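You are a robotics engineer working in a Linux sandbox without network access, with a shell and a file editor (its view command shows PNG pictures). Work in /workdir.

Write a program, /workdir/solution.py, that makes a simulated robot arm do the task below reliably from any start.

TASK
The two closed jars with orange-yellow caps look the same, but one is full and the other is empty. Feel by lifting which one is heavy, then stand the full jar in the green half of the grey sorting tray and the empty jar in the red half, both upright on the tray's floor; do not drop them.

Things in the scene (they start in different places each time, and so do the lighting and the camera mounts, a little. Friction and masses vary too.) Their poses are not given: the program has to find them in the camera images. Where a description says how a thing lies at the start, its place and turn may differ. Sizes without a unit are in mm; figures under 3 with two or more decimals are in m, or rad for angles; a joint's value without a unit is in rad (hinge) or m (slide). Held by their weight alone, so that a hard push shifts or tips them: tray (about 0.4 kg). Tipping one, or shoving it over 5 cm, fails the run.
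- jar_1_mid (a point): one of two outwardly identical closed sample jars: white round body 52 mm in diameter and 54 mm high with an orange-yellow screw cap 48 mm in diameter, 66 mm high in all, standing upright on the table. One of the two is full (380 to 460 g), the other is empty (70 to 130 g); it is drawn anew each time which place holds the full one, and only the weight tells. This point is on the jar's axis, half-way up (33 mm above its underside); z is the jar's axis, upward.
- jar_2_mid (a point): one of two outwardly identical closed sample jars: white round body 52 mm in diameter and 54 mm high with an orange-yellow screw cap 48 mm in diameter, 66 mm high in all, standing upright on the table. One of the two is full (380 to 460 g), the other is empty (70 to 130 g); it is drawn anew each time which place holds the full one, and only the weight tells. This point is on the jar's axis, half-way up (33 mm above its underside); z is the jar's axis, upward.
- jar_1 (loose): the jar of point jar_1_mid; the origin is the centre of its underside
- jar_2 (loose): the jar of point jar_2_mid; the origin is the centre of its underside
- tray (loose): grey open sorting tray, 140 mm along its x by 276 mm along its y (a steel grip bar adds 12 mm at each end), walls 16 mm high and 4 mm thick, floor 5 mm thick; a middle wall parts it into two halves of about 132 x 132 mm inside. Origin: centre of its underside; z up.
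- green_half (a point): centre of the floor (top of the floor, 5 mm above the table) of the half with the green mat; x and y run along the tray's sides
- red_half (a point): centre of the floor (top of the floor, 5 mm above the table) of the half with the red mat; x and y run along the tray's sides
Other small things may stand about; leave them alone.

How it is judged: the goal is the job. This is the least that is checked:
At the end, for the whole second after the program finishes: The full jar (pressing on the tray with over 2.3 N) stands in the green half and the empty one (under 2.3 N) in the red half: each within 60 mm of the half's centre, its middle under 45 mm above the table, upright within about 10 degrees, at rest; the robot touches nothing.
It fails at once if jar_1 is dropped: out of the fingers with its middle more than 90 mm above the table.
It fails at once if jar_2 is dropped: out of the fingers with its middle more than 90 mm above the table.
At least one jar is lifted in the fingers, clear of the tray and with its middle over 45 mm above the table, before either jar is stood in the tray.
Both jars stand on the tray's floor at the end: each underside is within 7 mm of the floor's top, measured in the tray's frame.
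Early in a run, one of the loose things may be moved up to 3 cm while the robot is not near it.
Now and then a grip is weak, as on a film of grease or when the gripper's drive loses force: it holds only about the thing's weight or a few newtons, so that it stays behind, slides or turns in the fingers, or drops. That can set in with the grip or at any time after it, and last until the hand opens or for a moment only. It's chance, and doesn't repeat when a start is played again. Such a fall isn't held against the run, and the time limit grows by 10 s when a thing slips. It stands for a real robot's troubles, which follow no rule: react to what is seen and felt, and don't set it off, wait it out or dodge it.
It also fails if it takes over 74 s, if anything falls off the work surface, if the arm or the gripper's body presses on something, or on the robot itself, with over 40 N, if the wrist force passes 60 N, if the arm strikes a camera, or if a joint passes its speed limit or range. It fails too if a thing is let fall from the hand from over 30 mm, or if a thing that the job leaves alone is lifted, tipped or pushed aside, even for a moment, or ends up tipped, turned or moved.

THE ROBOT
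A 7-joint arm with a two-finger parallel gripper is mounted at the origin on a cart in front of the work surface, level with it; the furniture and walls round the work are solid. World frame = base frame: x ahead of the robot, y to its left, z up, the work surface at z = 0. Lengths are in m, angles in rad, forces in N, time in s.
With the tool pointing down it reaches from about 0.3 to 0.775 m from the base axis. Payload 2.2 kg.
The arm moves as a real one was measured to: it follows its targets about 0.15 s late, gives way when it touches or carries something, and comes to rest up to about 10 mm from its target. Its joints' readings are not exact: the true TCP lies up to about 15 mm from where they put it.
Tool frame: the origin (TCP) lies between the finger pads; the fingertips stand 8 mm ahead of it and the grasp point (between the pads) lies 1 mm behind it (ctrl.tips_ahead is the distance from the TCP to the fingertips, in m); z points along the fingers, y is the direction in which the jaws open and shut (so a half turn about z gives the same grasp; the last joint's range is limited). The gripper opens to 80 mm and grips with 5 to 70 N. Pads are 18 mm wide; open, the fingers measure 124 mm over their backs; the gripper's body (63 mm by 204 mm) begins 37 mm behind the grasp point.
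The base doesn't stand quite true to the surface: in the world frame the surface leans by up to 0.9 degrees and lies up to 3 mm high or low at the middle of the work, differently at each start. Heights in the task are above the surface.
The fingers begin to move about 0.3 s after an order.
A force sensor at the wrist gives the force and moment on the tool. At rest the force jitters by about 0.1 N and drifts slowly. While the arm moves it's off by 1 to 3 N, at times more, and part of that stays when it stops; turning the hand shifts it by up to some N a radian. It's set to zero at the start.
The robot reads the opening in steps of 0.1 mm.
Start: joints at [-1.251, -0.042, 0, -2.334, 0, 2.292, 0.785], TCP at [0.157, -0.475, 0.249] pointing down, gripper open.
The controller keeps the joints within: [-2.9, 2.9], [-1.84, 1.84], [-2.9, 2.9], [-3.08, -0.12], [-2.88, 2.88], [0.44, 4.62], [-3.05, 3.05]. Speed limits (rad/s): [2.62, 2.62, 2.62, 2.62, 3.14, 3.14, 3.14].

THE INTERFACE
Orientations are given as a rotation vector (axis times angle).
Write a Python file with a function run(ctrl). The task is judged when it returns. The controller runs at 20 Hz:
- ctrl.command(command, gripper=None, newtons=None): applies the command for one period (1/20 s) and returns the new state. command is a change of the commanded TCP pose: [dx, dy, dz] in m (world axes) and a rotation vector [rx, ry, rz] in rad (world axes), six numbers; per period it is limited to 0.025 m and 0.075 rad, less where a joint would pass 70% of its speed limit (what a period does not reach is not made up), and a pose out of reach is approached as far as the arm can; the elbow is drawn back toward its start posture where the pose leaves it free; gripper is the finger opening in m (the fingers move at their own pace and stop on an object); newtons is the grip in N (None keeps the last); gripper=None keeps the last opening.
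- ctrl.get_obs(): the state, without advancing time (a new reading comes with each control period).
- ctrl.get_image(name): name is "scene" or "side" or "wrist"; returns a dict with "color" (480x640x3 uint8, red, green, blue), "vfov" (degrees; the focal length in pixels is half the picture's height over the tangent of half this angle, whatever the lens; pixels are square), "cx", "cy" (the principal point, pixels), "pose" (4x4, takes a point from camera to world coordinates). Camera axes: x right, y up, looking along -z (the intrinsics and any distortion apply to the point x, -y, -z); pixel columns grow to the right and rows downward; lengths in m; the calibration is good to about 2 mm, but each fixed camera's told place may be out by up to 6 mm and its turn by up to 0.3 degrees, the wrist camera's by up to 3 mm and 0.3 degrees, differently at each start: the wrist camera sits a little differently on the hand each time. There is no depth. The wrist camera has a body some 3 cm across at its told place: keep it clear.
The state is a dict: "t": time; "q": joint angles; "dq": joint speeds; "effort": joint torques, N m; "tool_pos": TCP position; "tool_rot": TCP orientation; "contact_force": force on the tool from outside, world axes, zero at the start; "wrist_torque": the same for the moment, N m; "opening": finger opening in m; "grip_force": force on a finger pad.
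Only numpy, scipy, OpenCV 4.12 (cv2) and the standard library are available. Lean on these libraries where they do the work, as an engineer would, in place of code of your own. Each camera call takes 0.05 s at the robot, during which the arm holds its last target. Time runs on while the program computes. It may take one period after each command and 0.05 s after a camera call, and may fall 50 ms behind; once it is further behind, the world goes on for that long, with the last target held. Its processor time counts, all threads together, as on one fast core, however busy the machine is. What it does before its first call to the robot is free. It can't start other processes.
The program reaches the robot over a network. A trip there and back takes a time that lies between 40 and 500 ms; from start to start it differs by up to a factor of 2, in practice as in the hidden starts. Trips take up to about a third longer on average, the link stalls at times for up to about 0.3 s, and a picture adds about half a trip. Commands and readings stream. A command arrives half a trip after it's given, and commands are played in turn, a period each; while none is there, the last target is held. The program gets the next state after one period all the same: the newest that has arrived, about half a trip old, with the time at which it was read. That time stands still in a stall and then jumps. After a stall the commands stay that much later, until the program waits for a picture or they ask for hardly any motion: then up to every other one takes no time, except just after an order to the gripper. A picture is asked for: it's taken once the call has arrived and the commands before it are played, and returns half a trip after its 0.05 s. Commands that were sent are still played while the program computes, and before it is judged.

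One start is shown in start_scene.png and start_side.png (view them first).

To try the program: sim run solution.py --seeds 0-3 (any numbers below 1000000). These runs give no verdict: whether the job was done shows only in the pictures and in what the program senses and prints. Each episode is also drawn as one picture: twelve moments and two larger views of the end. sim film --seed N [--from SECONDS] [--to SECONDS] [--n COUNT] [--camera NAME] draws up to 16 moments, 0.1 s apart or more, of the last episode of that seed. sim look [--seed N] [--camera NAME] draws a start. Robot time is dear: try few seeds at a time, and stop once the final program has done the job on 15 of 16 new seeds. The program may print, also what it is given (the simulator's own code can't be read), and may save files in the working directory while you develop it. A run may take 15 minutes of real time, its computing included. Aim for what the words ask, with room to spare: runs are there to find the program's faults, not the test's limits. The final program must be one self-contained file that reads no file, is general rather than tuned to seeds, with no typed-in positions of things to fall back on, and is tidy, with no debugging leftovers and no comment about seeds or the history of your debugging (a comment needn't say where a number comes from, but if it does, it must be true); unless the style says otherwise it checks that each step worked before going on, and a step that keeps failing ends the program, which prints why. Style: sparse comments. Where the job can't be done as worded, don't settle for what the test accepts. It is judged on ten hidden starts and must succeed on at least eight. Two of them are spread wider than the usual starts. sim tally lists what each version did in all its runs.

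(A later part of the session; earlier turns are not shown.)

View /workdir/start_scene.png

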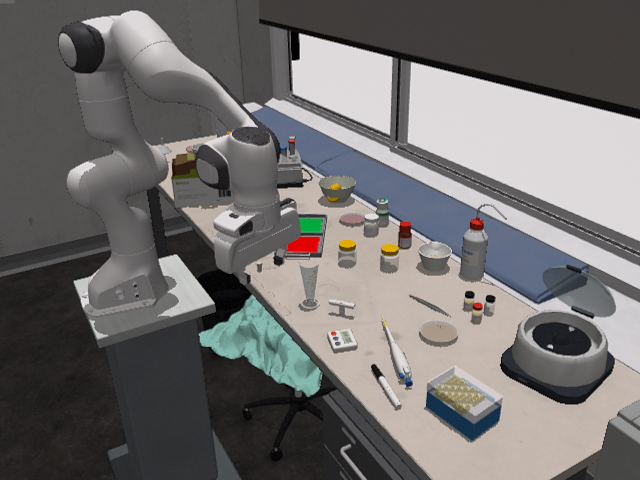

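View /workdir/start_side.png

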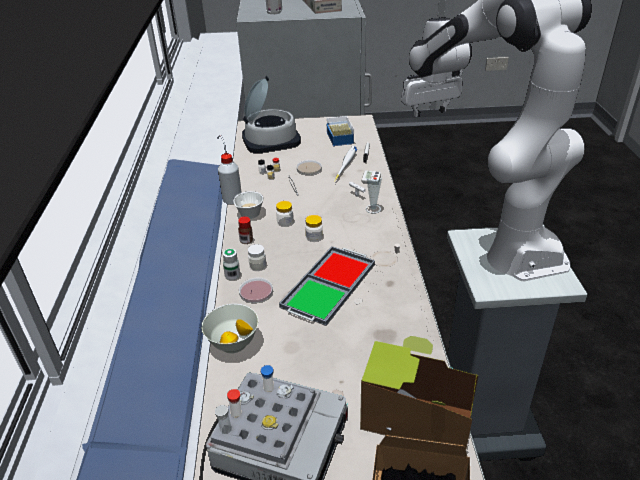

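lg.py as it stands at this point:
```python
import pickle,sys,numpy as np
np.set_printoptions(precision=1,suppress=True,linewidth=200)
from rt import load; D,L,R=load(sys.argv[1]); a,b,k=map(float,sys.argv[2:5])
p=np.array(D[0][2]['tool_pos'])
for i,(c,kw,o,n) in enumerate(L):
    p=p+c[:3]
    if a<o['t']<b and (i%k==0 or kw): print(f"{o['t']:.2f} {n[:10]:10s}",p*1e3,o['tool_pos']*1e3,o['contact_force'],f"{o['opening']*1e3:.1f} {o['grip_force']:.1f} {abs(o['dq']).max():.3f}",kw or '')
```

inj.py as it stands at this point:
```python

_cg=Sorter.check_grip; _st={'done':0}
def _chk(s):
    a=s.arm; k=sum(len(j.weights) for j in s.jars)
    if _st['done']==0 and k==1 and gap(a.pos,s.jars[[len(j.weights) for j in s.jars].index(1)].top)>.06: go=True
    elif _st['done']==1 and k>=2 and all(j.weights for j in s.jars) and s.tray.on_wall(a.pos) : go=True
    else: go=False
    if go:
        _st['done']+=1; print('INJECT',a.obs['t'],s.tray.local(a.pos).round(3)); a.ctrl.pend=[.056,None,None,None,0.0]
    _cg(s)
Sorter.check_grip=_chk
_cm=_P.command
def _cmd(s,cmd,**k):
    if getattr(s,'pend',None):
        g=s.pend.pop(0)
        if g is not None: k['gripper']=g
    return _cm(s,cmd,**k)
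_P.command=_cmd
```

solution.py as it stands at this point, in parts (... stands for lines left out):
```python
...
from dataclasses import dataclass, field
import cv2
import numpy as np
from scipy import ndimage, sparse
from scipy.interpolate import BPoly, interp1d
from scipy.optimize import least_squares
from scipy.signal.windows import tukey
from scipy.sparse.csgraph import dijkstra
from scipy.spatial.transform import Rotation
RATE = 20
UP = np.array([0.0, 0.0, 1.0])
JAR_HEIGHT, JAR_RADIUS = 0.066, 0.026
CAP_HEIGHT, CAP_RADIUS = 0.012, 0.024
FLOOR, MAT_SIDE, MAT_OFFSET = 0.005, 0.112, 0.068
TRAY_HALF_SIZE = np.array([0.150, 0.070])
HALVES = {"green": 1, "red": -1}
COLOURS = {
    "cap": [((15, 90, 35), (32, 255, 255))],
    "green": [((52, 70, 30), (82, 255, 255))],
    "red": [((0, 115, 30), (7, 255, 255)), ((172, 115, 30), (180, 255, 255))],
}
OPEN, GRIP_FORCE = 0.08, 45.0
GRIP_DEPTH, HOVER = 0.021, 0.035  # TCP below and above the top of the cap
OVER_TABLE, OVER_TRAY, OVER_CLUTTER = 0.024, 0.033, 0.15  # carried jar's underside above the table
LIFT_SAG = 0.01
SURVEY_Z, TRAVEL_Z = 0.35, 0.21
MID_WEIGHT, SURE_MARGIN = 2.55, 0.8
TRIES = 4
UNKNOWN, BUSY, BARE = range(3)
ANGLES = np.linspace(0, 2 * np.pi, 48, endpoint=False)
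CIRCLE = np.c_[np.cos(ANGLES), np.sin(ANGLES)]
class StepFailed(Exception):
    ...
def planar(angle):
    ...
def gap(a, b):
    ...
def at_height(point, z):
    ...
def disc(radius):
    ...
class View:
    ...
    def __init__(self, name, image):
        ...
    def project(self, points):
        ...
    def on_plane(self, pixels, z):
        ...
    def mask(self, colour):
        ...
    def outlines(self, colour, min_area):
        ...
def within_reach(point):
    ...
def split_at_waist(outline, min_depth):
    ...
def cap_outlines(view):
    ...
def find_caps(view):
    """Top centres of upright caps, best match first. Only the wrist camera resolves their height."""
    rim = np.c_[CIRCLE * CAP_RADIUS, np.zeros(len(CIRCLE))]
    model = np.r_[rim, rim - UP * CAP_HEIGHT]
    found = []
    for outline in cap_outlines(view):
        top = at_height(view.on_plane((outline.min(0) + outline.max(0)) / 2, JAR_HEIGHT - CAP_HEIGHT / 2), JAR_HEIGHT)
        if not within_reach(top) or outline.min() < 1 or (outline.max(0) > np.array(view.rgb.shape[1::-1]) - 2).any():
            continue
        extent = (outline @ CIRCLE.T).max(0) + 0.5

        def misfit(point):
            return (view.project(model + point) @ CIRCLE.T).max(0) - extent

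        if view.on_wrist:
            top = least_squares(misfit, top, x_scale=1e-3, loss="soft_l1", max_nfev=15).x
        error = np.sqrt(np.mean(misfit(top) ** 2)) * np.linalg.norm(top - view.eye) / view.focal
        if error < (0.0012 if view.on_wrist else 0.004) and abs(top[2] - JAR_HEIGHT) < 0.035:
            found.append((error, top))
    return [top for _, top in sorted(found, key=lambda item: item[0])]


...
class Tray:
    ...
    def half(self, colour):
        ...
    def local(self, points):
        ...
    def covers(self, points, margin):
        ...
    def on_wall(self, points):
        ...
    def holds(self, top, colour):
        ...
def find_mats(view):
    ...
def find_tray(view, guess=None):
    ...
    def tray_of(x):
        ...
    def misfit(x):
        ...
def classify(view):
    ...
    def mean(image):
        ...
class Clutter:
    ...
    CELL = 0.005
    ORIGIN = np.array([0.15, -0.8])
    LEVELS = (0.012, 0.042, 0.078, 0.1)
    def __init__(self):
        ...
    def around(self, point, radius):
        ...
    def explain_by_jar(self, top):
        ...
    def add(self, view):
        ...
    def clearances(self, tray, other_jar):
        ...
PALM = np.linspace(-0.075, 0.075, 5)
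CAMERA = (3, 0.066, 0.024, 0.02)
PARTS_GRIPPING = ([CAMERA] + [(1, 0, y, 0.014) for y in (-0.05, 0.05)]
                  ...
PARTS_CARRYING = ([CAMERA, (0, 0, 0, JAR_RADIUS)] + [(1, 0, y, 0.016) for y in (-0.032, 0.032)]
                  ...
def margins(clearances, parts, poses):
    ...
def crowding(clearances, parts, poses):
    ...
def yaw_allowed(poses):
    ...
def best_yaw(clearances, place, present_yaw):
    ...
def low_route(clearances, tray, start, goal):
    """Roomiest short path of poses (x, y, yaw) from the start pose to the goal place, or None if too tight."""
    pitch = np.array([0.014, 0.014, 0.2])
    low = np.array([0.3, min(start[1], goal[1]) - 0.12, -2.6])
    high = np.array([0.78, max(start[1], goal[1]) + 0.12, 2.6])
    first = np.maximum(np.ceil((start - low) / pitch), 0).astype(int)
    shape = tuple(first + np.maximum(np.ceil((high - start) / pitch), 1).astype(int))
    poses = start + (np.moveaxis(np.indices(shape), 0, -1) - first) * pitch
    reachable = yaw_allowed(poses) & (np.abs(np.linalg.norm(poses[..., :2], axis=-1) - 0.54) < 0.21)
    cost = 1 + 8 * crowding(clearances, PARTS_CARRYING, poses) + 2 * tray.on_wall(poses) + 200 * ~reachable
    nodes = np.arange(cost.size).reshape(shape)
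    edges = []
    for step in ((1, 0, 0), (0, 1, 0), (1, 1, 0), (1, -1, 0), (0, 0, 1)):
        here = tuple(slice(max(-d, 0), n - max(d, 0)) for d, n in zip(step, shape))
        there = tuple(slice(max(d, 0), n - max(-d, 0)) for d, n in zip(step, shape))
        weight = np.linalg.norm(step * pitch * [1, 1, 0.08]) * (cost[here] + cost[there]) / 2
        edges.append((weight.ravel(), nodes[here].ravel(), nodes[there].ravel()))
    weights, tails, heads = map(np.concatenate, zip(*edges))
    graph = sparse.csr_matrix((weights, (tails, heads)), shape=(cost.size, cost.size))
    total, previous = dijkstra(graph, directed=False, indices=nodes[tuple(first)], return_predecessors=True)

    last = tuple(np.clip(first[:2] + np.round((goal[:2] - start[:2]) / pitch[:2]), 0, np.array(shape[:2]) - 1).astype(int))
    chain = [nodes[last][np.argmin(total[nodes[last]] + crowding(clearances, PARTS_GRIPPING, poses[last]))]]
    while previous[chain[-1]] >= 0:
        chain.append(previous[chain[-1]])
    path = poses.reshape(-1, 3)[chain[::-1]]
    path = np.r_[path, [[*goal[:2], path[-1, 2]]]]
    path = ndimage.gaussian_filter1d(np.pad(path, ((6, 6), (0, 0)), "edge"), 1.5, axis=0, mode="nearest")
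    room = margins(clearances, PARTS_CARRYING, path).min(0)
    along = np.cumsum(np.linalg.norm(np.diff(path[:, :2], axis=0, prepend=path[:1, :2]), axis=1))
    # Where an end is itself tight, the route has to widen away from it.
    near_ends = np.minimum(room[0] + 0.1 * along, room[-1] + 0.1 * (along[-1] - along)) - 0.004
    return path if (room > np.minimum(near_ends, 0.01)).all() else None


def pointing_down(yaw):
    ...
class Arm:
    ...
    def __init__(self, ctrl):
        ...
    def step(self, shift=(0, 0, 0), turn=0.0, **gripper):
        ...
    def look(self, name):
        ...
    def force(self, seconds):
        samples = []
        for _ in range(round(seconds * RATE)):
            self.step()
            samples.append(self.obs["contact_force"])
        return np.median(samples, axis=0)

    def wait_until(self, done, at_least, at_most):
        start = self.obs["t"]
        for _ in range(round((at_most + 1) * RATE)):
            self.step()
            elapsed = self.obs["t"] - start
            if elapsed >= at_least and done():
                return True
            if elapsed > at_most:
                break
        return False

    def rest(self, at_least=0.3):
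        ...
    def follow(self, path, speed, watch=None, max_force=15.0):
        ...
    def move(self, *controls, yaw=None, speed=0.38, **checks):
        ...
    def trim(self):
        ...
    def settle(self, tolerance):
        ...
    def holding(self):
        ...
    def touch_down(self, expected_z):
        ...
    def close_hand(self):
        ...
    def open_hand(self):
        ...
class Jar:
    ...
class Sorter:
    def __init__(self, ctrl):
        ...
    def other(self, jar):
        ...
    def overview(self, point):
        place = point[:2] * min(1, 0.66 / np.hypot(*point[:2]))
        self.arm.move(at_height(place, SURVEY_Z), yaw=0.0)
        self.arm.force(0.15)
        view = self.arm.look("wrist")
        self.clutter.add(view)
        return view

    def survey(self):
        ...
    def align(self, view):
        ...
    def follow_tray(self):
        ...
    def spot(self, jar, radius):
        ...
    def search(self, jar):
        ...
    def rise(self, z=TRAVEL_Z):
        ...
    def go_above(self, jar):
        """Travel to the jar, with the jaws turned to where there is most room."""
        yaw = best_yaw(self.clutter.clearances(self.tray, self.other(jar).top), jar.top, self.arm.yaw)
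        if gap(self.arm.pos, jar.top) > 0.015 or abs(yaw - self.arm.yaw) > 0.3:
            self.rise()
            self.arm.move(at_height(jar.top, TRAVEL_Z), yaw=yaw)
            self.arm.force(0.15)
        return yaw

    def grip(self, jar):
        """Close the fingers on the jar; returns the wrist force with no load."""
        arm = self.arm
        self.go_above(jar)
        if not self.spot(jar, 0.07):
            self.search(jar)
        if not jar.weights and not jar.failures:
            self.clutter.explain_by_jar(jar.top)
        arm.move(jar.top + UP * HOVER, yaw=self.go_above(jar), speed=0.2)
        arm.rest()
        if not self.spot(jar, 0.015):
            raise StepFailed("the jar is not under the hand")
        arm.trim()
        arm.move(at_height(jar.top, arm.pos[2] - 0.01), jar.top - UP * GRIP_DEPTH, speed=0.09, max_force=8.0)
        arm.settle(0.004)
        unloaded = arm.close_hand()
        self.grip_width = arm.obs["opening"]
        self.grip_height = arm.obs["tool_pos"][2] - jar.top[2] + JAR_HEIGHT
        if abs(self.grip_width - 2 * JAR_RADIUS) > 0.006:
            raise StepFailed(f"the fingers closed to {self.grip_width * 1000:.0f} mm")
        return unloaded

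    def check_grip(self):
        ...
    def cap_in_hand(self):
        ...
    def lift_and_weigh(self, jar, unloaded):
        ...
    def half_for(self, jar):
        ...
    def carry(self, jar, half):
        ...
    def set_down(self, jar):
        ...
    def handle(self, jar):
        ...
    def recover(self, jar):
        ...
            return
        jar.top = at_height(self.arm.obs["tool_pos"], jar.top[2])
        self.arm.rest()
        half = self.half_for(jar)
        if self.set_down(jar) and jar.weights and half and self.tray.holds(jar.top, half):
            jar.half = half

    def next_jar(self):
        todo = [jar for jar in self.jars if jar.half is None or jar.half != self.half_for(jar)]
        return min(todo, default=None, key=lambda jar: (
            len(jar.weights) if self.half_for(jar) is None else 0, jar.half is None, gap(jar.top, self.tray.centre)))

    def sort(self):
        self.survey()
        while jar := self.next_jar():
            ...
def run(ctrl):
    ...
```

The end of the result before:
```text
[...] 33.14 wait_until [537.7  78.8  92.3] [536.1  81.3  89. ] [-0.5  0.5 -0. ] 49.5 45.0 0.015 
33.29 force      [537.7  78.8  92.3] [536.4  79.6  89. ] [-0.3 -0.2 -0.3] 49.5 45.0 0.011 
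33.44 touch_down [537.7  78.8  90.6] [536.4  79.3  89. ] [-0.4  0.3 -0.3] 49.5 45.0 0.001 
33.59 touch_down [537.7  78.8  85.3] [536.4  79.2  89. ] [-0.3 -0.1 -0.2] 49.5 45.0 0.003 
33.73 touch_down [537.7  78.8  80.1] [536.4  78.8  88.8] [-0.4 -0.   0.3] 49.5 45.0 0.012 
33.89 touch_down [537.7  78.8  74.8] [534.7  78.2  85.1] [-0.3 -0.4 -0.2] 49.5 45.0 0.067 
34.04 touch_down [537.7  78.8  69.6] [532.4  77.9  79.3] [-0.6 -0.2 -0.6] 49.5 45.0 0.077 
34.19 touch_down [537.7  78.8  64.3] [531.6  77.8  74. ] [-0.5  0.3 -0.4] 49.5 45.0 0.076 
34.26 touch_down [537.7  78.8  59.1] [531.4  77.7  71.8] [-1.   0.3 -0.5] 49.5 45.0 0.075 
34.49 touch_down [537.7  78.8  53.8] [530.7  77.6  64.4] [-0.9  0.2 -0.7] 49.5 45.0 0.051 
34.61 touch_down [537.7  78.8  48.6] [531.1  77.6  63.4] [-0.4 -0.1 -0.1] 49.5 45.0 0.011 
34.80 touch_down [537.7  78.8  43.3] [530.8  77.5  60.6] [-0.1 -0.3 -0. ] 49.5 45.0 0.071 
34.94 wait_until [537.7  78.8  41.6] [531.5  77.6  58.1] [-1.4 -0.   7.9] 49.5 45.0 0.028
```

```bash
cd /workdir; python3 lg.py 61024 29.8 35 1 | awk '{print}' | python3 -c "
import sys,re
for l in sys.stdin:
    f=[float(x) for x in re.findall(r'\[([^\]]*)\]',l)[2].split()]
    if abs(f[0])+abs(f[1])>3: print(l,end='')"
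python3 - <<'E'
s=open('inj.py').read()
s=s.replace("and s.tray.on_wall(a.pos) :","and any(j.half is None and gap(a.pos,j.top)>.03 for j in s.jars) and any(j.half for j in s.jars):").replace(">.06: go",">.03: go")
open('inj.py','w').write(s)
E
cat > amb.py <<'E'

_lw=Sorter.lift_and_weigh
def _l(s,j,u):
    _lw(s,j,u)
    if sum(len(x.weights) for x in s.jars)==1:
        j.weights[-1]=2.5 if j.weights[-1]>2.5 else 3.4; print('FAKE',j.weights)
Sorter.lift_and_weigh=_l
E
cat solution.py wrap.py inj.py > devi.py; cat solution.py wrap.py amb.py > deva.py
sim run devi.py --seeds 17-19 | grep -v -e '  row' -e picture -e route; sim run deva.py --seeds 15-16 | grep -v -e '  row' -e picture -e spot
```

```text
30.60 follow     [ 525.2 -217.1   79.9] [ 519.1 -244.4   76.6] [-1.5 -2.1 -0.4] 49.5 45.0 0.125 
34.88 wait_until [537.7  78.8  41.6] [530.5  77.5  58. ] [-6.1 -1.1 22.7] 49.5 45.0 0.113 
seed 17: ran (71.43 s, 0.1 s of it while the program computed)
  peaks (forces smoothed over 0.04 s; joint_speed as a share of its limit): {'wrist_N': 13.49, 'joint_speed': 0.44}
  printed:
      spot 9.3 True [ 0.376  -0.2277  0.0724] [-441.  199.] dz -10.3
      spot 11.6 True [ 0.3769 -0.2252  0.0714] [-438.  199.] dz -11.3
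    t=15.5: jar 2 weighs 4.63 N
    INJECT 16.3 [-0.413  0.174]
    t=16.7: jar 2: the grip is weak
      spot 20.2 True [ 0.4582 -0.1644  0.0735] [-376.  119.] dz -9.2
      spot 21.6 True [ 0.4579 -0.1662  0.0742] [-377.  119.] dz -8.5
      spot 23.0 True [ 0.4584 -0.1639  0.0731] [-375.  118.] dz -9.7
    t=26.9: jar 2 weighs 4.59 N
      spot 35.7 True [0.5898 0.2673 0.0849] [60. -0.] dz 2.1
      spot 38.6 True [ 0.5574 -0.2815  0.0748] [-490.   16.] dz -8.0
      spot 40.5 True [ 0.5583 -0.2794  0.0739] [-488.   16.] dz -8.8
    t=44.5: jar 1 weighs 1.13 N
    INJECT 45.2583 [-0.462  0.035]
    t=45.6: jar 1: the grip is weak
      spot 49.1 True [ 0.5242 -0.2014  0.0744] [-411.   52.] dz -8.4
      spot 49.1 True [ 0.5242 -0.2014  0.0744] [-411.   52.] dz -8.4
      spot 50.3 True [ 0.5243 -0.2004  0.0738] [-410.   52.] dz -9.0
    t=53.2: jar 1: the grip is weak
      spot 56.9 True [ 0.5238 -0.2034  0.0743] [-413.   52.] dz -8.5
      spot 56.9 True [ 0.5238 -0.2034  0.0743] [-413.   52.] dz -8.5
      spot 58.2 True [ 0.524  -0.2026  0.0738] [-412.   52.] dz -9.0
    t=62.1: jar 1 weighs 1.22 N
      spot 69.6 True [0.5848 0.1326 0.0818] [-75.   1.] dz -0.9
    done: 1.17 N jar in the red half, 4.61 N jar in the green half
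    d/r_58709.pkl
seed 18: ran (27.95 s)
  peaks (forces smoothed over 0.04 s; joint_speed as a share of its limit): {'wrist_N': 5.07, 'joint_speed': 0.25}
  printed:
      spot 8.5 True [ 0.5428 -0.2237  0.0774] [-302.  -19.] dz -3.8
      spot 9.9 True [ 0.5433 -0.2214  0.0765] [-299.  -19.] dz -4.7
    t=13.9: jar 2 weighs 4.40 N
    INJECT 14.725 [-0.265 -0.014]
    t=15.2: jar 2: the grip is weak
      spot 18.1 False [ 0.5524 -0.1584  0.0765] [-235.  -19.] dz -4.7
      spot 19.6 False [ 0.5524 -0.1584  0.0765] [-235.  -19.] dz -4.7
      spot 20.8 False [ 0.5524 -0.1584  0.0765] [-235.  -19.] dz -4.7
    t=20.8: jar 2: the jar is not seen standing; it may have fallen over
      spot 22.7 False [ 0.5441 -0.0236  0.066 ] [-104.   11.] dz -15.2
      spot 23.9 False [ 0.5441 -0.0236  0.066 ] [-104.   11.] dz -15.2
    t=23.9: jar 2: the jar is not seen standing; it may have fallen over
      spot 23.9 False [ 0.5441 -0.0236  0.066 ] [-104.   11.] dz -15.2
      spot 25.5 False [ 0.5441 -0.0236  0.066 ] [-104.   11.] dz -15.2
    t=25.5: jar 2: the jar is not seen standing; it may have fallen over
    stopped: the jar is not seen standing; it may have fallen over
    d/r_57247.pkl
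seed 19: ran (67.71 s)
  peaks (forces smoothed over 0.04 s; joint_speed as a share of its limit): {'wrist_N': 15.73, 'joint_speed': 0.4}
  printed:
      spot 9.7 True [ 0.5591 -0.2304  0.0718] [-443.  -39.] dz -3.8
      spot 12.1 True [ 0.5594 -0.2281  0.0719] [-440.  -40.] dz -3.7
    t=16.3: jar 2 weighs 4.31 N
    INJECT 17.0917 [-0.419 -0.013]
    t=17.5: jar 2: the grip is weak
      spot 20.7 True [ 0.5072 -0.1836  0.0709] [-392.    9.] dz -4.7
      spot 22.5 True [ 0.5069 -0.1857  0.0709] [-394.   10.] dz -4.7
      spot 23.9 True [ 0.5071 -0.1836  0.0709] [-392.    9.] dz -4.7
    t=27.8: jar 2 weighs 4.35 N
      spot 36.4 True [0.4859 0.2704 0.0786] [62. -2.] dz 3.0
      spot 39.6 True [ 0.6141 -0.3047  0.0722] [-521.  -89.] dz -3.4
      spot 41.0 True [ 0.6145 -0.3032  0.0729] [-519.  -89.] dz -2.8
    t=45.1: jar 1 weighs 1.10 N
    INJECT 45.9417 [-0.515 -0.057]
    t=46.4: jar 1: the grip is weak
      spot 49.5 True [ 0.5572 -0.2685  0.0712] [-481.  -34.] dz -4.4
      spot 51.0 True [ 0.5569 -0.2704  0.0713] [-483.  -34.] dz -4.4
      spot 52.6 True [ 0.5573 -0.2681  0.0714] [-480.  -35.] dz -4.2
    t=57.4: jar 1 weighs 1.10 N
      spot 65.7 True [0.4957 0.1342 0.0767] [-75.  -2.] dz 1.1
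    done: 1.10 N jar in the red half, 4.33 N jar in the green half
    d/r_57950.pkl
3 run
seed 15: ran (49.93 s, 0.18 s of it while the program computed)
  peaks (forces smoothed over 0.04 s; joint_speed as a share of its limit): {'wrist_N': 12.63, 'joint_speed': 0.32}
  printed:
    t=13.7: jar 2 weighs 4.74 N
    FAKE [2.5]
    t=24.5: jar 1 weighs 0.84 N
    route ('low', 32, array([-0.1, -0.1]))
    t=40.2: jar 2 weighs 4.57 N
    route ('low', 22, array([-0.2,  0.4]))
    done: 0.84 N jar in the red half, 3.54 N jar in the green half
    d/r_61024.pkl
seed 16: ran (65.08 s)
  peaks (forces smoothed over 0.04 s; joint_speed as a share of its limit): {'wrist_N': 17.26, 'joint_speed': 0.34}
  printed:
    t=13.2: jar 2 weighs 1.63 N
    FAKE [3.4]
    route ('low', 0, array([-1. , -0.8]))
    t=28.6: jar 1 weighs 4.06 N
    t=41.4: jar 2 weighs 1.32 N
    route ('low', 61, array([-0.8, -0.8]))
    t=55.6: jar 1 weighs 4.39 N
    route ('low', 21, array([-0.8, -0.6]))
    done: 4.23 N jar in the green half, 2.36 N jar in the red half
    d/r_61650.pkl
2 run
```

```bash
cd /workdir; cat > e5.py <<'E'
exec(open('ed.py').read())
rep("        arm.move(jar.top + UP * HOVER, yaw=self.go_above(jar), speed=0.2)\n","        yaw = self.go_above(jar)\n        arm.move(jar.top + UP * HOVER, yaw=yaw, speed=0.2)\n")
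rep("    def wait_until(","    def pause(self, seconds):\n        for _ in range(round(seconds * RATE)):\n            self.step()\n\n    def wait_until(")
s=s.replace("self.arm.force(0.15)","self.arm.pause(0.15)")
rep('''        top = at_height(view.on_plane((outline.min(0) + outline.max(0)) / 2, JAR_HEIGHT - CAP_HEIGHT / 2), JAR_HEIGHT)
        if not within_reach(top) or outline.min() < 1 or (outline.max(0) > np.array(view.rgb.shape[1::-1]) - 2).any():
''','''        low, high = outline.min(0), outline.max(0)
        top = at_height(view.on_plane((low + high) / 2, JAR_HEIGHT - CAP_HEIGHT / 2), JAR_HEIGHT)
        cut_off = (low < 1).any() or (high + 2 > view.rgb.shape[1::-1]).any()
        if cut_off or not within_reach(top):
''')
rep('''    last = tuple(np.clip(first[:2] + np.round((goal[:2] - start[:2]) / pitch[:2]), 0, np.array(shape[:2]) - 1).astype(int))
''','''    last = np.unravel_index(np.argmin(np.linalg.norm(poses[:, :, 0, :2] - goal[:2], axis=-1)), shape[:2])
''')
rep('''    def next_jar(self):
''','''    def next_jar(self):
        """The less weighed jar while in doubt, then one in the wrong half, then the one nearer the tray."""
''')
save()
E
python3 e5.py; python3 -m pyflakes solution.py 2>/dev/null; awk 'length>120' solution.py; cat solution.py
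```

```text
"""Weigh two jars by lifting; stand the full one on the green mat, the empty one on the red."""
from dataclasses import dataclass, field

import cv2
import numpy as np
from scipy import ndimage, sparse
from scipy.interpolate import BPoly, interp1d
from scipy.optimize import least_squares
from scipy.signal.windows import tukey
from scipy.sparse.csgraph import dijkstra
from scipy.spatial.transform import Rotation

RATE = 20
UP = np.array([0.0, 0.0, 1.0])

JAR_HEIGHT, JAR_RADIUS = 0.066, 0.026
CAP_HEIGHT, CAP_RADIUS = 0.012, 0.024
FLOOR, MAT_SIDE, MAT_OFFSET = 0.005, 0.112, 0.068
TRAY_HALF_SIZE = np.array([0.150, 0.070])
HALVES = {"green": 1, "red": -1}
COLOURS = {
    "cap": [((15, 90, 35), (32, 255, 255))],
    "green": [((52, 70, 30), (82, 255, 255))],
    "red": [((0, 115, 30), (7, 255, 255)), ((172, 115, 30), (180, 255, 255))],
}

OPEN, GRIP_FORCE = 0.08, 45.0
GRIP_DEPTH, HOVER = 0.021, 0.035  # TCP below and above the top of the cap
OVER_TABLE, OVER_TRAY, OVER_CLUTTER = 0.024, 0.033, 0.15  # carried jar's underside above the table
LIFT_SAG = 0.01
SURVEY_Z, TRAVEL_Z = 0.35, 0.21
MID_WEIGHT, SURE_MARGIN = 2.55, 0.8
TRIES = 4
UNKNOWN, BUSY, BARE = range(3)

ANGLES = np.linspace(0, 2 * np.pi, 48, endpoint=False)
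CIRCLE = np.c_[np.cos(ANGLES), np.sin(ANGLES)]


class StepFailed(Exception):
    pass


def planar(angle):
    """Rows are the x and y axes of a frame turned by the angle."""
    c, s = np.cos(angle), np.sin(angle)
    return np.array([[c, s], [-s, c]])


def gap(a, b):
    return np.linalg.norm(a[:2] - b[:2])


def at_height(point, z):
    return np.array([point[0], point[1], z])


def disc(radius):
    size = 2 * max(1, round(radius)) + 1
    return cv2.getStructuringElement(cv2.MORPH_ELLIPSE, (size, size))


class View:
    """One picture with its pinhole model."""

    def __init__(self, name, image):
        self.on_wrist = name == "wrist"
        self.rgb = image["color"]
        self.hsv = cv2.cvtColor(self.rgb, cv2.COLOR_RGB2HSV)
        self.focal = self.rgb.shape[0] / 2 / np.tan(np.radians(image["vfov"]) / 2)
        self.centre = np.array([image["cx"], image["cy"]])
        pose = np.asarray(image["pose"])
        self.axes, self.eye = pose[:3, :3] * [1, -1, -1], pose[:3, 3]
        self.scale = self.focal * -self.axes[2, 2] / (self.eye[2] - JAR_HEIGHT)  # pixels per metre

    def project(self, points):
        local = (points - self.eye) @ self.axes
        return local[..., :2] / local[..., 2:] * self.focal + self.centre

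    def on_plane(self, pixels, z):
        flat = (pixels - self.centre) / self.focal
        rays = np.concatenate([flat, np.ones_like(flat[..., :1])], -1) @ self.axes.T
        return self.eye + rays * (z - self.eye[2]) / rays[..., 2:]

    def mask(self, colour):
        return np.bitwise_or.reduce([cv2.inRange(self.hsv, *span) for span in COLOURS[colour]])

    def outlines(self, colour, min_area):
        mask = cv2.morphologyEx(self.mask(colour), cv2.MORPH_OPEN, disc(0.005 * self.scale))
        contours, _ = cv2.findContours(mask, cv2.RETR_EXTERNAL, cv2.CHAIN_APPROX_NONE)
        return [c[:, 0].astype(float) for c in contours if cv2.contourArea(c) > min_area * self.scale ** 2]


def within_reach(point):
    return point[0] > 0 and 0.28 < np.hypot(*point[:2]) < 0.8


def split_at_waist(outline, min_depth):
    """Part the outline of two caps that run together in the picture."""
    points = outline.astype(np.int32)
    hull = np.sort(cv2.convexHull(points, returnPoints=False), axis=0)
    defects = cv2.convexityDefects(points, hull)
    cuts = [] if defects is None else sorted(far for _, _, far, depth in defects[:, 0] if depth / 256 > min_depth)
    if len(cuts) != 2:
        return [outline]
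    return [outline[cuts[0]:cuts[1]], np.r_[outline[cuts[1]:], outline[:cuts[0]]]]


def cap_outlines(view):
    return [part for outline in view.outlines("cap", 4e-4) for part in split_at_waist(outline, 0.007 * view.scale)]


def find_caps(view):
    """Top centres of upright caps, best match first. Only the wrist camera resolves their height."""
    rim = np.c_[CIRCLE * CAP_RADIUS, np.zeros(len(CIRCLE))]
    model = np.r_[rim, rim - UP * CAP_HEIGHT]
    found = []
    for outline in cap_outlines(view):
        low, high = outline.min(0), outline.max(0)
        top = at_height(view.on_plane((low + high) / 2, JAR_HEIGHT - CAP_HEIGHT / 2), JAR_HEIGHT)
        cut_off = (low < 1).any() or (high + 2 > view.rgb.shape[1::-1]).any()
        if cut_off or not within_reach(top):
            continue
        extent = (outline @ CIRCLE.T).max(0) + 0.5

        def misfit(point):
            return (view.project(model + point) @ CIRCLE.T).max(0) - extent

        if view.on_wrist:
            top = least_squares(misfit, top, x_scale=1e-3, loss="soft_l1", max_nfev=15).x
        error = np.sqrt(np.mean(misfit(top) ** 2)) * np.linalg.norm(top - view.eye) / view.focal
        if error < (0.0012 if view.on_wrist else 0.004) and abs(top[2] - JAR_HEIGHT) < 0.035:
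            found.append((error, top))
    return [top for _, top in sorted(found, key=lambda item: item[0])]


@dataclass
class Tray:
    centre: np.ndarray  # on the floor's top
    angle: float        # from the red half toward the green one

    def half(self, colour):
        return self.centre + np.r_[planar(self.angle)[0] * HALVES[colour] * MAT_OFFSET, 0]

    def local(self, points):
        return (points[..., :2] - self.centre[:2]) @ planar(self.angle).T

    def covers(self, points, margin):
        return (np.abs(self.local(points)) < TRAY_HALF_SIZE + margin).all(-1)

    def on_wall(self, points):
        """Whether a jar set down here would catch a wall."""
        inside = (np.abs(np.abs(self.local(points)) - [MAT_OFFSET, 0]) < 0.028).all(-1)
        return self.covers(points, JAR_RADIUS + 0.012) & ~inside

    def holds(self, top, colour):
        return (np.abs(self.local(top) - [HALVES[colour] * MAT_OFFSET, 0]).max() < 0.045
                and abs(top[2] - JAR_HEIGHT - self.centre[2]) < 0.012)


def find_mats(view):
    """For each colour seen, the outline and the middle of the largest patch that could be a mat."""
    mats = {}
    for colour in HALVES:
        largest = 0.2 * MAT_SIDE ** 2
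        for outline in view.outlines(colour, 1e-3):
            patch = view.on_plane(outline, FLOOR)[:, :2].astype(np.float32)
            middle, area = np.array(cv2.minAreaRect(patch)[0]), cv2.contourArea(patch)
            if within_reach(middle) and largest < area < 1.4 * MAT_SIDE ** 2:
                mats[colour], largest = (outline, middle), area
    return mats


def find_tray(view, guess=None):
    """Fit the two mats to their outlines, which may be partly hidden."""
    mats = find_mats(view)
    if len(mats) == 2:
        green, red = mats["green"][1], mats["red"][1]
        guess = Tray(at_height((green + red) / 2, FLOOR), np.arctan2(*(green - red)[::-1]))
    if not mats or guess is None:
        return None

    def tray_of(x):
        return Tray(at_height(x, x[3] if view.on_wrist else FLOOR), x[2])

    def misfit(x):
        tray = tray_of(x)
        return np.concatenate([
            np.abs(tray.local(view.on_plane(outline[::2], tray.centre[2])) - [HALVES[colour] * MAT_OFFSET, 0]).max(1)
            - MAT_SIDE / 2 for colour, (outline, _) in mats.items()])

    start = [*guess.centre[:2], guess.angle] + [FLOOR] * view.on_wrist
    fit = least_squares(misfit, start, loss="cauchy", f_scale=0.002, max_nfev=30)
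    if np.mean(np.abs(fit.fun) < 0.004) < 0.5 or np.percentile(fit.fun, 97) > 0.008:
        return None
    return tray_of(fit.x)


def classify(view):
    """Per pixel: BARE on the table or a mat, UNKNOWN on other wide smooth areas such as shadows, else BUSY."""
    log = np.log(cv2.GaussianBlur(view.rgb, (0, 0), 0.8).astype(np.float32) + 12)
    edges = cv2.Canny(np.clip((log - 2.4) * 78, 0, 255).astype(np.uint8), 14, 30, L2gradient=True)
    smooth = 255 - cv2.dilate(edges, disc(0.006 * view.scale))
    count, labels, stats, _ = cv2.connectedComponentsWithStats(smooth, connectivity=4)
    area = np.maximum(stats[:, cv2.CC_STAT_AREA], 1)
    area[0] = 1

    def mean(image):
        return np.bincount(labels.ravel(), image.ravel(), count) / area

    warmth, brightness = mean(log[..., 0] - log[..., 2]), mean(log[..., 1])
    on_mat = mean(view.mask("green") | view.mask("red")) > 128
    wide = area > (0.055 * view.scale) ** 2
    beige = wide & ~on_mat & (warmth > 0.03) & (warmth < 0.5)
    table = np.argmax(np.where(beige, np.log(area) + 3 * brightness, -np.inf))
    like_table = beige & (np.abs(warmth - warmth[table]) < 0.04) & (brightness > brightness[table] - 0.35)
    return np.select([~wide, like_table | on_mat], [BUSY, BARE], UNKNOWN).astype(np.uint8)[labels]


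class Clutter:
    """Space carving at a few heights: a cell is free if cameras see the bare table through it."""

    CELL = 0.005
    ORIGIN = np.array([0.15, -0.8])
    LEVELS = (0.012, 0.042, 0.078, 0.1)

    def __init__(self):
        self.cells = np.moveaxis(np.indices((160, 320)), 0, -1) * self.CELL + self.ORIGIN
        self.free = np.zeros((len(self.LEVELS), *self.cells.shape[:2]))
        self.seen = np.zeros_like(self.free)
        self.jar_places = np.zeros(self.cells.shape[:2], bool)

    def around(self, point, radius):
        return np.linalg.norm(self.cells - point[:2], axis=-1) < radius

    def explain_by_jar(self, top):
        self.jar_places |= self.around(top, 0.055)

    def add(self, view):
        state = classify(view)
        for i, z in enumerate(self.LEVELS):
            points = np.dstack([self.cells, np.full(self.cells.shape[:2], z)])
            hit = cv2.remap(state, view.project(points).astype(np.float32), None, cv2.INTER_NEAREST)
            hit[(points - view.eye) @ view.axes[:, 2] < 0.05] = UNKNOWN
            self.seen[i] += hit != UNKNOWN
            self.free[i] += hit == BARE

    def clearances(self, tray, other_jar):
        """Per level, the signed distance to anything but the jar being handled."""
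        taken = self.free <= 0.15 * self.seen
        taken[:, self.jar_places] = False
        taken[:3, tray.covers(self.cells, 0.02)] = False
        taken[3, tray.covers(self.cells, 0.008)] = False
        taken = ndimage.binary_opening(taken, np.ones((1, 2, 2)))
        for i in range(1, len(taken)):  # nothing floats
            taken[i] &= ndimage.binary_dilation(taken[i - 1], iterations=5)
        taken[:2] |= self.around(other_jar, JAR_RADIUS + 0.005)
        return [self.CELL * (cv2.distanceTransform((~level).astype(np.uint8), cv2.DIST_L2, 5)
                             - cv2.distanceTransform(level.astype(np.uint8), cv2.DIST_L2, 5)) for level in taken]


PALM = np.linspace(-0.075, 0.075, 5)
CAMERA = (3, 0.066, 0.024, 0.02)
PARTS_GRIPPING = ([CAMERA] + [(1, 0, y, 0.014) for y in (-0.05, 0.05)]
                  + [(level, 0, y, 0.034) for level in (2, 3) for y in PALM])
PARTS_CARRYING = ([CAMERA, (0, 0, 0, JAR_RADIUS)] + [(1, 0, y, 0.016) for y in (-0.032, 0.032)]
                  + [(3, 0, y, 0.034) for y in PALM])


def margins(clearances, parts, poses):
    """Room around each part (level, x, y, radius; tool frame) at poses (x, y, yaw)."""
    cos, sin = np.cos(poses[..., 2]), np.sin(poses[..., 2])
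    result = []
    for level, x, y, radius in parts:
        places = poses[..., :2] + np.stack([x * cos + y * sin, x * sin - y * cos], -1)
        index = np.moveaxis((places - Clutter.ORIGIN) / Clutter.CELL, -1, 0)
        result.append(ndimage.map_coordinates(clearances[level], index, order=1) - radius)
    return np.array(result)


def crowding(clearances, parts, poses):
    return np.exp(-np.maximum(margins(clearances, parts, poses), -0.03) / 0.01).sum(0)


def yaw_allowed(poses):
    return np.abs(poses[..., 2] - np.arctan2(poses[..., 1], poses[..., 0])) < 1.75


def best_yaw(clearances, place, present_yaw):
    poses = np.array([[*place[:2], yaw] for yaw in present_yaw + 0.1 * np.arange(-45, 46)])
    poses = poses[yaw_allowed(poses)]
    return poses[np.argmin(crowding(clearances, PARTS_GRIPPING, poses) + 0.15 * np.abs(poses[:, 2] - present_yaw)), 2]


def low_route(clearances, tray, start, goal):
    """Roomiest short path of poses (x, y, yaw) from the start pose to the goal place, or None if too tight."""
    pitch = np.array([0.014, 0.014, 0.2])
    low = np.array([0.3, min(start[1], goal[1]) - 0.12, -2.6])
    high = np.array([0.78, max(start[1], goal[1]) + 0.12, 2.6])
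    first = np.maximum(np.ceil((start - low) / pitch), 0).astype(int)
    shape = tuple(first + np.maximum(np.ceil((high - start) / pitch), 1).astype(int))
    poses = start + (np.moveaxis(np.indices(shape), 0, -1) - first) * pitch
    reachable = yaw_allowed(poses) & (np.abs(np.linalg.norm(poses[..., :2], axis=-1) - 0.54) < 0.21)
    cost = 1 + 8 * crowding(clearances, PARTS_CARRYING, poses) + 2 * tray.on_wall(poses) + 200 * ~reachable
    nodes = np.arange(cost.size).reshape(shape)
    edges = []
    for step in ((1, 0, 0), (0, 1, 0), (1, 1, 0), (1, -1, 0), (0, 0, 1)):
        here = tuple(slice(max(-d, 0), n - max(d, 0)) for d, n in zip(step, shape))
        there = tuple(slice(max(d, 0), n - max(-d, 0)) for d, n in zip(step, shape))
        weight = np.linalg.norm(step * pitch * [1, 1, 0.08]) * (cost[here] + cost[there]) / 2
        edges.append((weight.ravel(), nodes[here].ravel(), nodes[there].ravel()))
    weights, tails, heads = map(np.concatenate, zip(*edges))
    graph = sparse.csr_matrix((weights, (tails, heads)), shape=(cost.size, cost.size))
    total, previous = dijkstra(graph, directed=False, indices=nodes[tuple(first)], return_predecessors=True)

    last = np.unravel_index(np.argmin(np.linalg.norm(poses[:, :, 0, :2] - goal[:2], axis=-1)), shape[:2])
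    chain = [nodes[last][np.argmin(total[nodes[last]] + crowding(clearances, PARTS_GRIPPING, poses[last]))]]
    while previous[chain[-1]] >= 0:
        chain.append(previous[chain[-1]])
    path = poses.reshape(-1, 3)[chain[::-1]]
    path = np.r_[path, [[*goal[:2], path[-1, 2]]]]
    path = ndimage.gaussian_filter1d(np.pad(path, ((6, 6), (0, 0)), "edge"), 1.5, axis=0, mode="nearest")
    room = margins(clearances, PARTS_CARRYING, path).min(0)
    along = np.cumsum(np.linalg.norm(np.diff(path[:, :2], axis=0, prepend=path[:1, :2]), axis=1))
    # Where an end is itself tight, the route has to widen away from it.
    near_ends = np.minimum(room[0] + 0.1 * along, room[-1] + 0.1 * (along[-1] - along)) - 0.004
    return path if (room > np.minimum(near_ends, 0.01)).all() else None


def pointing_down(yaw):
    return Rotation.from_euler("xz", [np.pi, yaw])


class Arm:
    """Smooth moves of the downward-pointing tool, with its steady error trimmed out on request."""

    def __init__(self, ctrl):
        self.ctrl = ctrl
        self.obs = ctrl.get_obs()
        self.pos = np.array(self.obs["tool_pos"])
        self.yaw = Rotation.from_rotvec(self.obs["tool_rot"]).as_euler("xyz")[2]
        self.correction = np.zeros(6)

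    def step(self, shift=(0, 0, 0), turn=0.0, **gripper):
< truncated lines 345-385 >
...2 * ramp / seconds)[1:-1])
        start_force, bumps = np.array(self.obs["contact_force"]), 0
        for pose in interp1d(times, path, axis=0)(np.clip(pace / pace[-1] * times[-1], times[0], times[-1])):
            self.step(pose[:3] - self.pos, pose[3] - self.yaw)
            bumps = bumps + 1 if np.linalg.norm(self.obs["contact_force"] - start_force) > max_force else 0
            if bumps > 2:
                raise StepFailed("the hand ran into something")
            if watch:
                watch()

    def move(self, *controls, yaw=None, speed=0.38, **checks):
        """Follow the Bezier curve from here through the control points."""
        s = np.linspace(0, 1, 20)
        points = BPoly(np.array([self.pos, *controls])[:, None], [0, 1])(s)
        self.follow(np.c_[points, self.yaw + s * (0.0 if yaw is None else yaw - self.yaw)], speed, **checks)

    def trim(self):
        """Take the error of the resting arm out over the next few periods."""
        shift = self.pos - self.obs["tool_pos"]
        if np.linalg.norm(shift) > 0.05:
            raise StepFailed("the arm does not reach its target")
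        turn = pointing_down(self.yaw) * Rotation.from_rotvec(self.obs["tool_rot"]).inv()
        self.correction = 0.9 * np.r_[shift, turn.as_rotvec()]

    def settle(self, tolerance):
        self.rest()
        for _ in range(3):
            if np.linalg.norm(self.pos - self.obs["tool_pos"]) < tolerance:
                return
            self.trim()
            self.rest(0.55)

    def holding(self):
        return self.obs["opening"] > 0.04

    def touch_down(self, expected_z):
        """Lower the held jar until the surface pushes back or, with a weak grip, must have been met."""
        free_force = self.force(0.15)[2]
        pushes = 0
        while pushes < 2 and self.holding():
            if self.pos[2] < expected_z - 0.016:
                self.rest()
                break
            self.step(-UP * 0.035 / RATE)
            pushes = pushes + 1 if self.obs["contact_force"][2] - free_force > 5.5 else 0
        self.move(at_height(self.pos, max(self.pos[2], self.obs["tool_pos"][2] - 0.003)), speed=0.1, max_force=30.0)

    def close_hand(self):
        """Returns the vertical wrist force, read before the fingers start to move."""
        self.step(gripper=0.0, newtons=GRIP_FORCE)
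        unloaded = self.force(0.35)[2]
        self.wait_until(lambda: self.obs["grip_force"] > 0.9 * GRIP_FORCE, 0.1, 1.2)
        return unloaded

    def open_hand(self):
        self.step(gripper=OPEN)
        if not self.wait_until(lambda: self.obs["opening"] > OPEN - 0.008, 0.0, 3.0):
            raise StepFailed("the hand does not open")


@dataclass(eq=False)
class Jar:
    top: np.ndarray
    weights: list = field(default_factory=list)
    half: str = None
    failures: int = 0


class Sorter:
    def __init__(self, ctrl):
        self.arm = Arm(ctrl)
        self.clutter = Clutter()
        self.jars = []
        self.tray = None
        self.side_tray = None
        self.grip_width = None
        self.grip_height = None

    def other(self, jar):
        return self.jars[1 - self.jars.index(jar)]

    def overview(self, point):
        place = point[:2] * min(1, 0.66 / np.hypot(*point[:2]))
        self.arm.move(at_height(place, SURVEY_Z), yaw=0.0)
        self.arm.pause(0.15)
        view = self.arm.look("wrist")
        self.clutter.add(view)
        return view

    def survey(self):
        """Rough places from the fixed cameras, confirmed from above with the wrist camera."""
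        side, scene = self.arm.look("side"), self.arm.look("scene")
        mats = find_mats(side) or find_mats(scene)
        if not mats:
            raise StepFailed("no tray in sight")
        tray_place = np.mean([middle for _, middle in mats.values()], axis=0)
        leads = find_caps(side)
        leads += [top for top in find_caps(scene) if all(gap(top, lead) > 0.04 for lead in leads)]
        leads[:2] = sorted(leads[:2], key=lambda top: -gap(top, tray_place))
        for lead in leads[:4]:
            tops = [top for top in find_caps(self.overview(lead))
                    if gap(top, lead) < 0.15 and all(gap(top, jar.top) > 0.045 for jar in self.jars)]
            if tops:
                self.jars.append(Jar(min(tops, key=lambda top: gap(top, lead))))
                self.clutter.explain_by_jar(self.jars[-1].top)
            if len(self.jars) == 2:
                break
        else:
            raise StepFailed("did not find two jars")

        for _ in range(TRIES):
            view = self.overview(tray_place)
            self.tray = find_tray(view)
            if self.tray:
                break
            tray_place = np.mean([middle for _, middle in find_mats(view).values()] or [tray_place], axis=0)
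        else:
            raise StepFailed("could not locate the tray")
        self.side_tray = find_tray(self.arm.look("side"), self.tray)
        for view in (side, self.arm.look("scene")):
            self.align(view)
            self.clutter.add(view)
        far_half = max(map(self.tray.half, HALVES), key=lambda point: gap(point, self.jars[0].top))
        self.overview(far_half + 0.5 * (far_half - self.tray.centre))

    def align(self, view):
        """Shift a fixed camera's picture to agree with what the wrist camera saw."""
        pairs = [(top, jar.top) for top in find_caps(view) for jar in self.jars if gap(top, jar.top) < 0.06]
        tray = find_tray(view, self.tray)
        if tray:
            pairs.append((tray.centre, self.tray.centre))
        if pairs:
            view.centre = view.centre + np.median([view.project(a) - view.project(b) for a, b in pairs], axis=0)

    def follow_tray(self):
        """Carry over any shift of the tray that the side camera shows."""
        now = self.side_tray and find_tray(self.arm.look("side"), self.side_tray)
        if now and gap(now.centre, self.side_tray.centre) < 0.06:
            self.tray = Tray(self.tray.centre + now.centre - self.side_tray.centre,
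                             self.tray.angle + now.angle - self.side_tray.angle)
            self.side_tray = now

    def spot(self, jar, radius):
        """Update the jars' places from a wrist picture; returns whether this jar is in it."""
        view, other = self.arm.look("wrist"), self.other(jar)
        if self.arm.pos[2] > TRAVEL_Z - 0.01:
            self.clutter.add(view)
        tops = []
        for top in find_caps(view):
            if gap(top, other.top) < min(0.045, gap(top, jar.top)):
                other.top = top
            elif gap(top, jar.top) < radius:
                tops.append(top)
        if tops:
            jar.top = min(tops, key=lambda top: gap(top, jar.top))
        return bool(tops)

    def search(self, jar):
        """Find a jar that is not where it was expected."""
        self.overview(jar.top)
        if self.spot(jar, 0.3):
            return
        tops = [top for name in ("side", "scene") for top in find_caps(self.arm.look(name))
                if gap(top, self.other(jar).top) > 0.05]
        if tops:
            jar.top = min(tops, key=lambda top: gap(top, jar.top))
        raise StepFailed("the jar is not seen standing; it may have fallen over")

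    def rise(self, z=TRAVEL_Z):
        if self.arm.pos[2] < z - 0.005:
            self.arm.move(at_height(self.arm.pos, z), speed=0.3, max_force=30.0)

    def go_above(self, jar):
        """Travel to the jar, with the jaws turned to where there is most room."""
        yaw = best_yaw(self.clutter.clearances(self.tray, self.other(jar).top), jar.top, self.arm.yaw)
        if gap(self.arm.pos, jar.top) > 0.015 or abs(yaw - self.arm.yaw) > 0.3:
            self.rise()
            self.arm.move(at_height(jar.top, TRAVEL_Z), yaw=yaw)
            self.arm.pause(0.15)
        return yaw

    def grip(self, jar):
        """Close the fingers on the jar; returns the wrist force with no load."""
        arm = self.arm
        self.go_above(jar)
        if not self.spot(jar, 0.07):
            self.search(jar)
        if not jar.weights and not jar.failures:
            self.clutter.explain_by_jar(jar.top)
        yaw = self.go_above(jar)
        arm.move(jar.top + UP * HOVER, yaw=yaw, speed=0.2)
        arm.rest()
        if not self.spot(jar, 0.015):
            raise StepFailed("the jar is not under the hand")
        arm.trim()
        arm.move(at_height(jar.top, arm.pos[2] - 0.01), jar.top - UP * GRIP_DEPTH, speed=0.09, max_force=8.0)
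        arm.settle(0.004)
        unloaded = arm.close_hand()
        self.grip_width = arm.obs["opening"]
        self.grip_height = arm.obs["tool_pos"][2] - jar.top[2] + JAR_HEIGHT
        if abs(self.grip_width - 2 * JAR_RADIUS) > 0.006:
            raise StepFailed(f"the fingers closed to {self.grip_width * 1000:.0f} mm")
        return unloaded

    def check_grip(self):
        """Give up a weak grip as soon as the jar can be set down safely."""
        arm = self.arm
        if not arm.holding():
            raise StepFailed("the jar slipped out")
        weak = abs(arm.obs["opening"] - self.grip_width) > 0.002 or arm.obs["grip_force"] < 0.6 * GRIP_FORCE
        low = arm.pos[2] < self.tray.centre[2] + self.grip_height + 2 * OVER_TRAY
        if weak and low and not self.tray.on_wall(arm.pos):
            raise StepFailed("the grip is weak")

    def cap_in_hand(self):
        """Row of the held cap's leading edge in the wrist picture."""
        view = self.arm.look("wrist")
        inside = view.project(self.arm.obs["tool_pos"] + np.r_[0.012 * planar(self.arm.yaw)[0], GRIP_DEPTH])
        for outline in cap_outlines(view):
            if cv2.pointPolygonTest(outline.astype(np.float32), tuple(inside), False) > 0:
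                return outline[:, 1].min()
        raise StepFailed("the jar is not in the hand")

    def lift_and_weigh(self, jar, unloaded):
        arm = self.arm
        gripped_row = self.cap_in_hand()
        arm.move(arm.pos + UP * (OVER_TABLE + LIFT_SAG), speed=0.08, watch=self.check_grip)
        arm.rest()
        weight = unloaded - arm.force(0.5)[2]
        self.check_grip()
        if abs(self.cap_in_hand() - gripped_row) > 15:
            raise StepFailed("the jar slid in the fingers")
        jar.weights.append(weight)
        print(f"t={arm.obs['t']:.1f}: jar {self.jars.index(jar) + 1} weighs {weight:.2f} N")

    def half_for(self, jar):
        """The half the jar belongs in, or None while the weights leave it open."""
        mine, theirs = jar.weights, self.other(jar).weights
        if mine and theirs:
            excess = np.mean(mine) - np.mean(theirs)
        else:
            excess = np.mean(mine) - MID_WEIGHT if mine else MID_WEIGHT - np.mean(theirs or [MID_WEIGHT])
        if abs(excess) < SURE_MARGIN:
            return None
        return "green" if excess > 0 else "red"

    def carry(self, jar, half):
        """Bring the jar over its half, low where there is room."""
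        arm = self.arm
        self.follow_tray()
        clearances = self.clutter.clearances(self.tray, self.other(jar).top)
        hang = self.grip_height + arm.pos[2] - arm.obs["tool_pos"][2]  # includes the arm's sag under the load
        goal = self.tray.half(half) + UP * (OVER_TRAY - FLOOR + hang)
        route = low_route(clearances, self.tray, np.r_[arm.pos[:2], arm.yaw], goal)
        if route is None:
            high = goal + UP * (OVER_CLUTTER - OVER_TRAY)
            arm.move(at_height(arm.pos, high[2]), speed=0.2, watch=self.check_grip)
            arm.move(high, yaw=best_yaw(clearances, goal, arm.yaw), speed=0.25, watch=self.check_grip)
            arm.move(goal, speed=0.15, watch=self.check_grip)
        else:
            nearness = np.mean([self.tray.covers(route, margin) for margin in np.linspace(0.06, 0.12, 7)], axis=0)
            start_z = jar.top[2] - JAR_HEIGHT + OVER_TABLE + hang
            heights = start_z + (goal[2] - start_z) * np.maximum.accumulate(nearness)
            path = np.r_[[[*arm.pos, arm.yaw]], np.c_[route[:, :2], heights, route[:, 2]]]
            arm.follow(path, 0.14, watch=self.check_grip)
        arm.rest()
        if gap(arm.obs["tool_pos"], goal) > 0.015:
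            arm.settle(0.012)

    def set_down(self, jar):
        """Stand the jar on what is under it, let go and withdraw; returns whether it is seen standing."""
        arm = self.arm
        if arm.holding():
            surface = self.tray.centre[2] if self.tray.covers(arm.pos, 0) else jar.top[2] - JAR_HEIGHT
            arm.touch_down(surface + self.grip_height)
            jar.top = at_height(arm.obs["tool_pos"], jar.top[2])
        if not arm.holding():
            self.rise(jar.top[2] + HOVER)
        arm.open_hand()
        self.grip_width = None
        self.rise(max(jar.top[2], self.tray.centre[2] + JAR_HEIGHT) + 2 * HOVER)
        arm.rest()
        return self.spot(jar, 0.08)

    def handle(self, jar):
        unloaded = self.grip(jar)
        jar.half = None
        self.lift_and_weigh(jar, unloaded)
        half = self.half_for(jar)
        if half is None or half == self.other(jar).half:
            self.set_down(jar)
            return
        self.carry(jar, half)
        jar.top = at_height(self.arm.pos, jar.top[2])
        if not (self.set_down(jar) and self.tray.holds(jar.top, half)):
            raise StepFailed(f"the jar does not stand in the {half} half")
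        jar.half = half

    def recover(self, jar):
        if self.grip_width is None:
            self.rise()
            return
        jar.top = at_height(self.arm.obs["tool_pos"], jar.top[2])
        self.arm.rest()
        half = self.half_for(jar)
        if self.set_down(jar) and jar.weights and half and self.tray.holds(jar.top, half):
            jar.half = half

    def next_jar(self):
        """The less weighed jar while in doubt, then one in the wrong half, then the one nearer the tray."""
        todo = [jar for jar in self.jars if jar.half is None or jar.half != self.half_for(jar)]
        return min(todo, default=None, key=lambda jar: (
            len(jar.weights) if self.half_for(jar) is None else 0, jar.half is None, gap(jar.top, self.tray.centre)))

    def sort(self):
        self.survey()
        while jar := self.next_jar():
            if len(jar.weights) >= 2 * TRIES:
                raise StepFailed("the jars cannot be told apart by weight")
            try:
                self.handle(jar)
            except StepFailed as failure:
                print(f"t={self.arm.obs['t']:.1f}: jar {self.jars.index(jar) + 1}: {failure}")
                jar.failures += 1
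                self.recover(jar)
                if jar.failures >= TRIES and jar.half is None:
                    raise


def run(ctrl):
    sorter = Sorter(ctrl)
    try:
        sorter.sort()
    except StepFailed as failure:
        print(f"stopped: {failure}")
    else:
        print("done: " + ", ".join(f"{np.mean(jar.weights):.2f} N jar in the {jar.half} half" for jar in sorter.jars))
```

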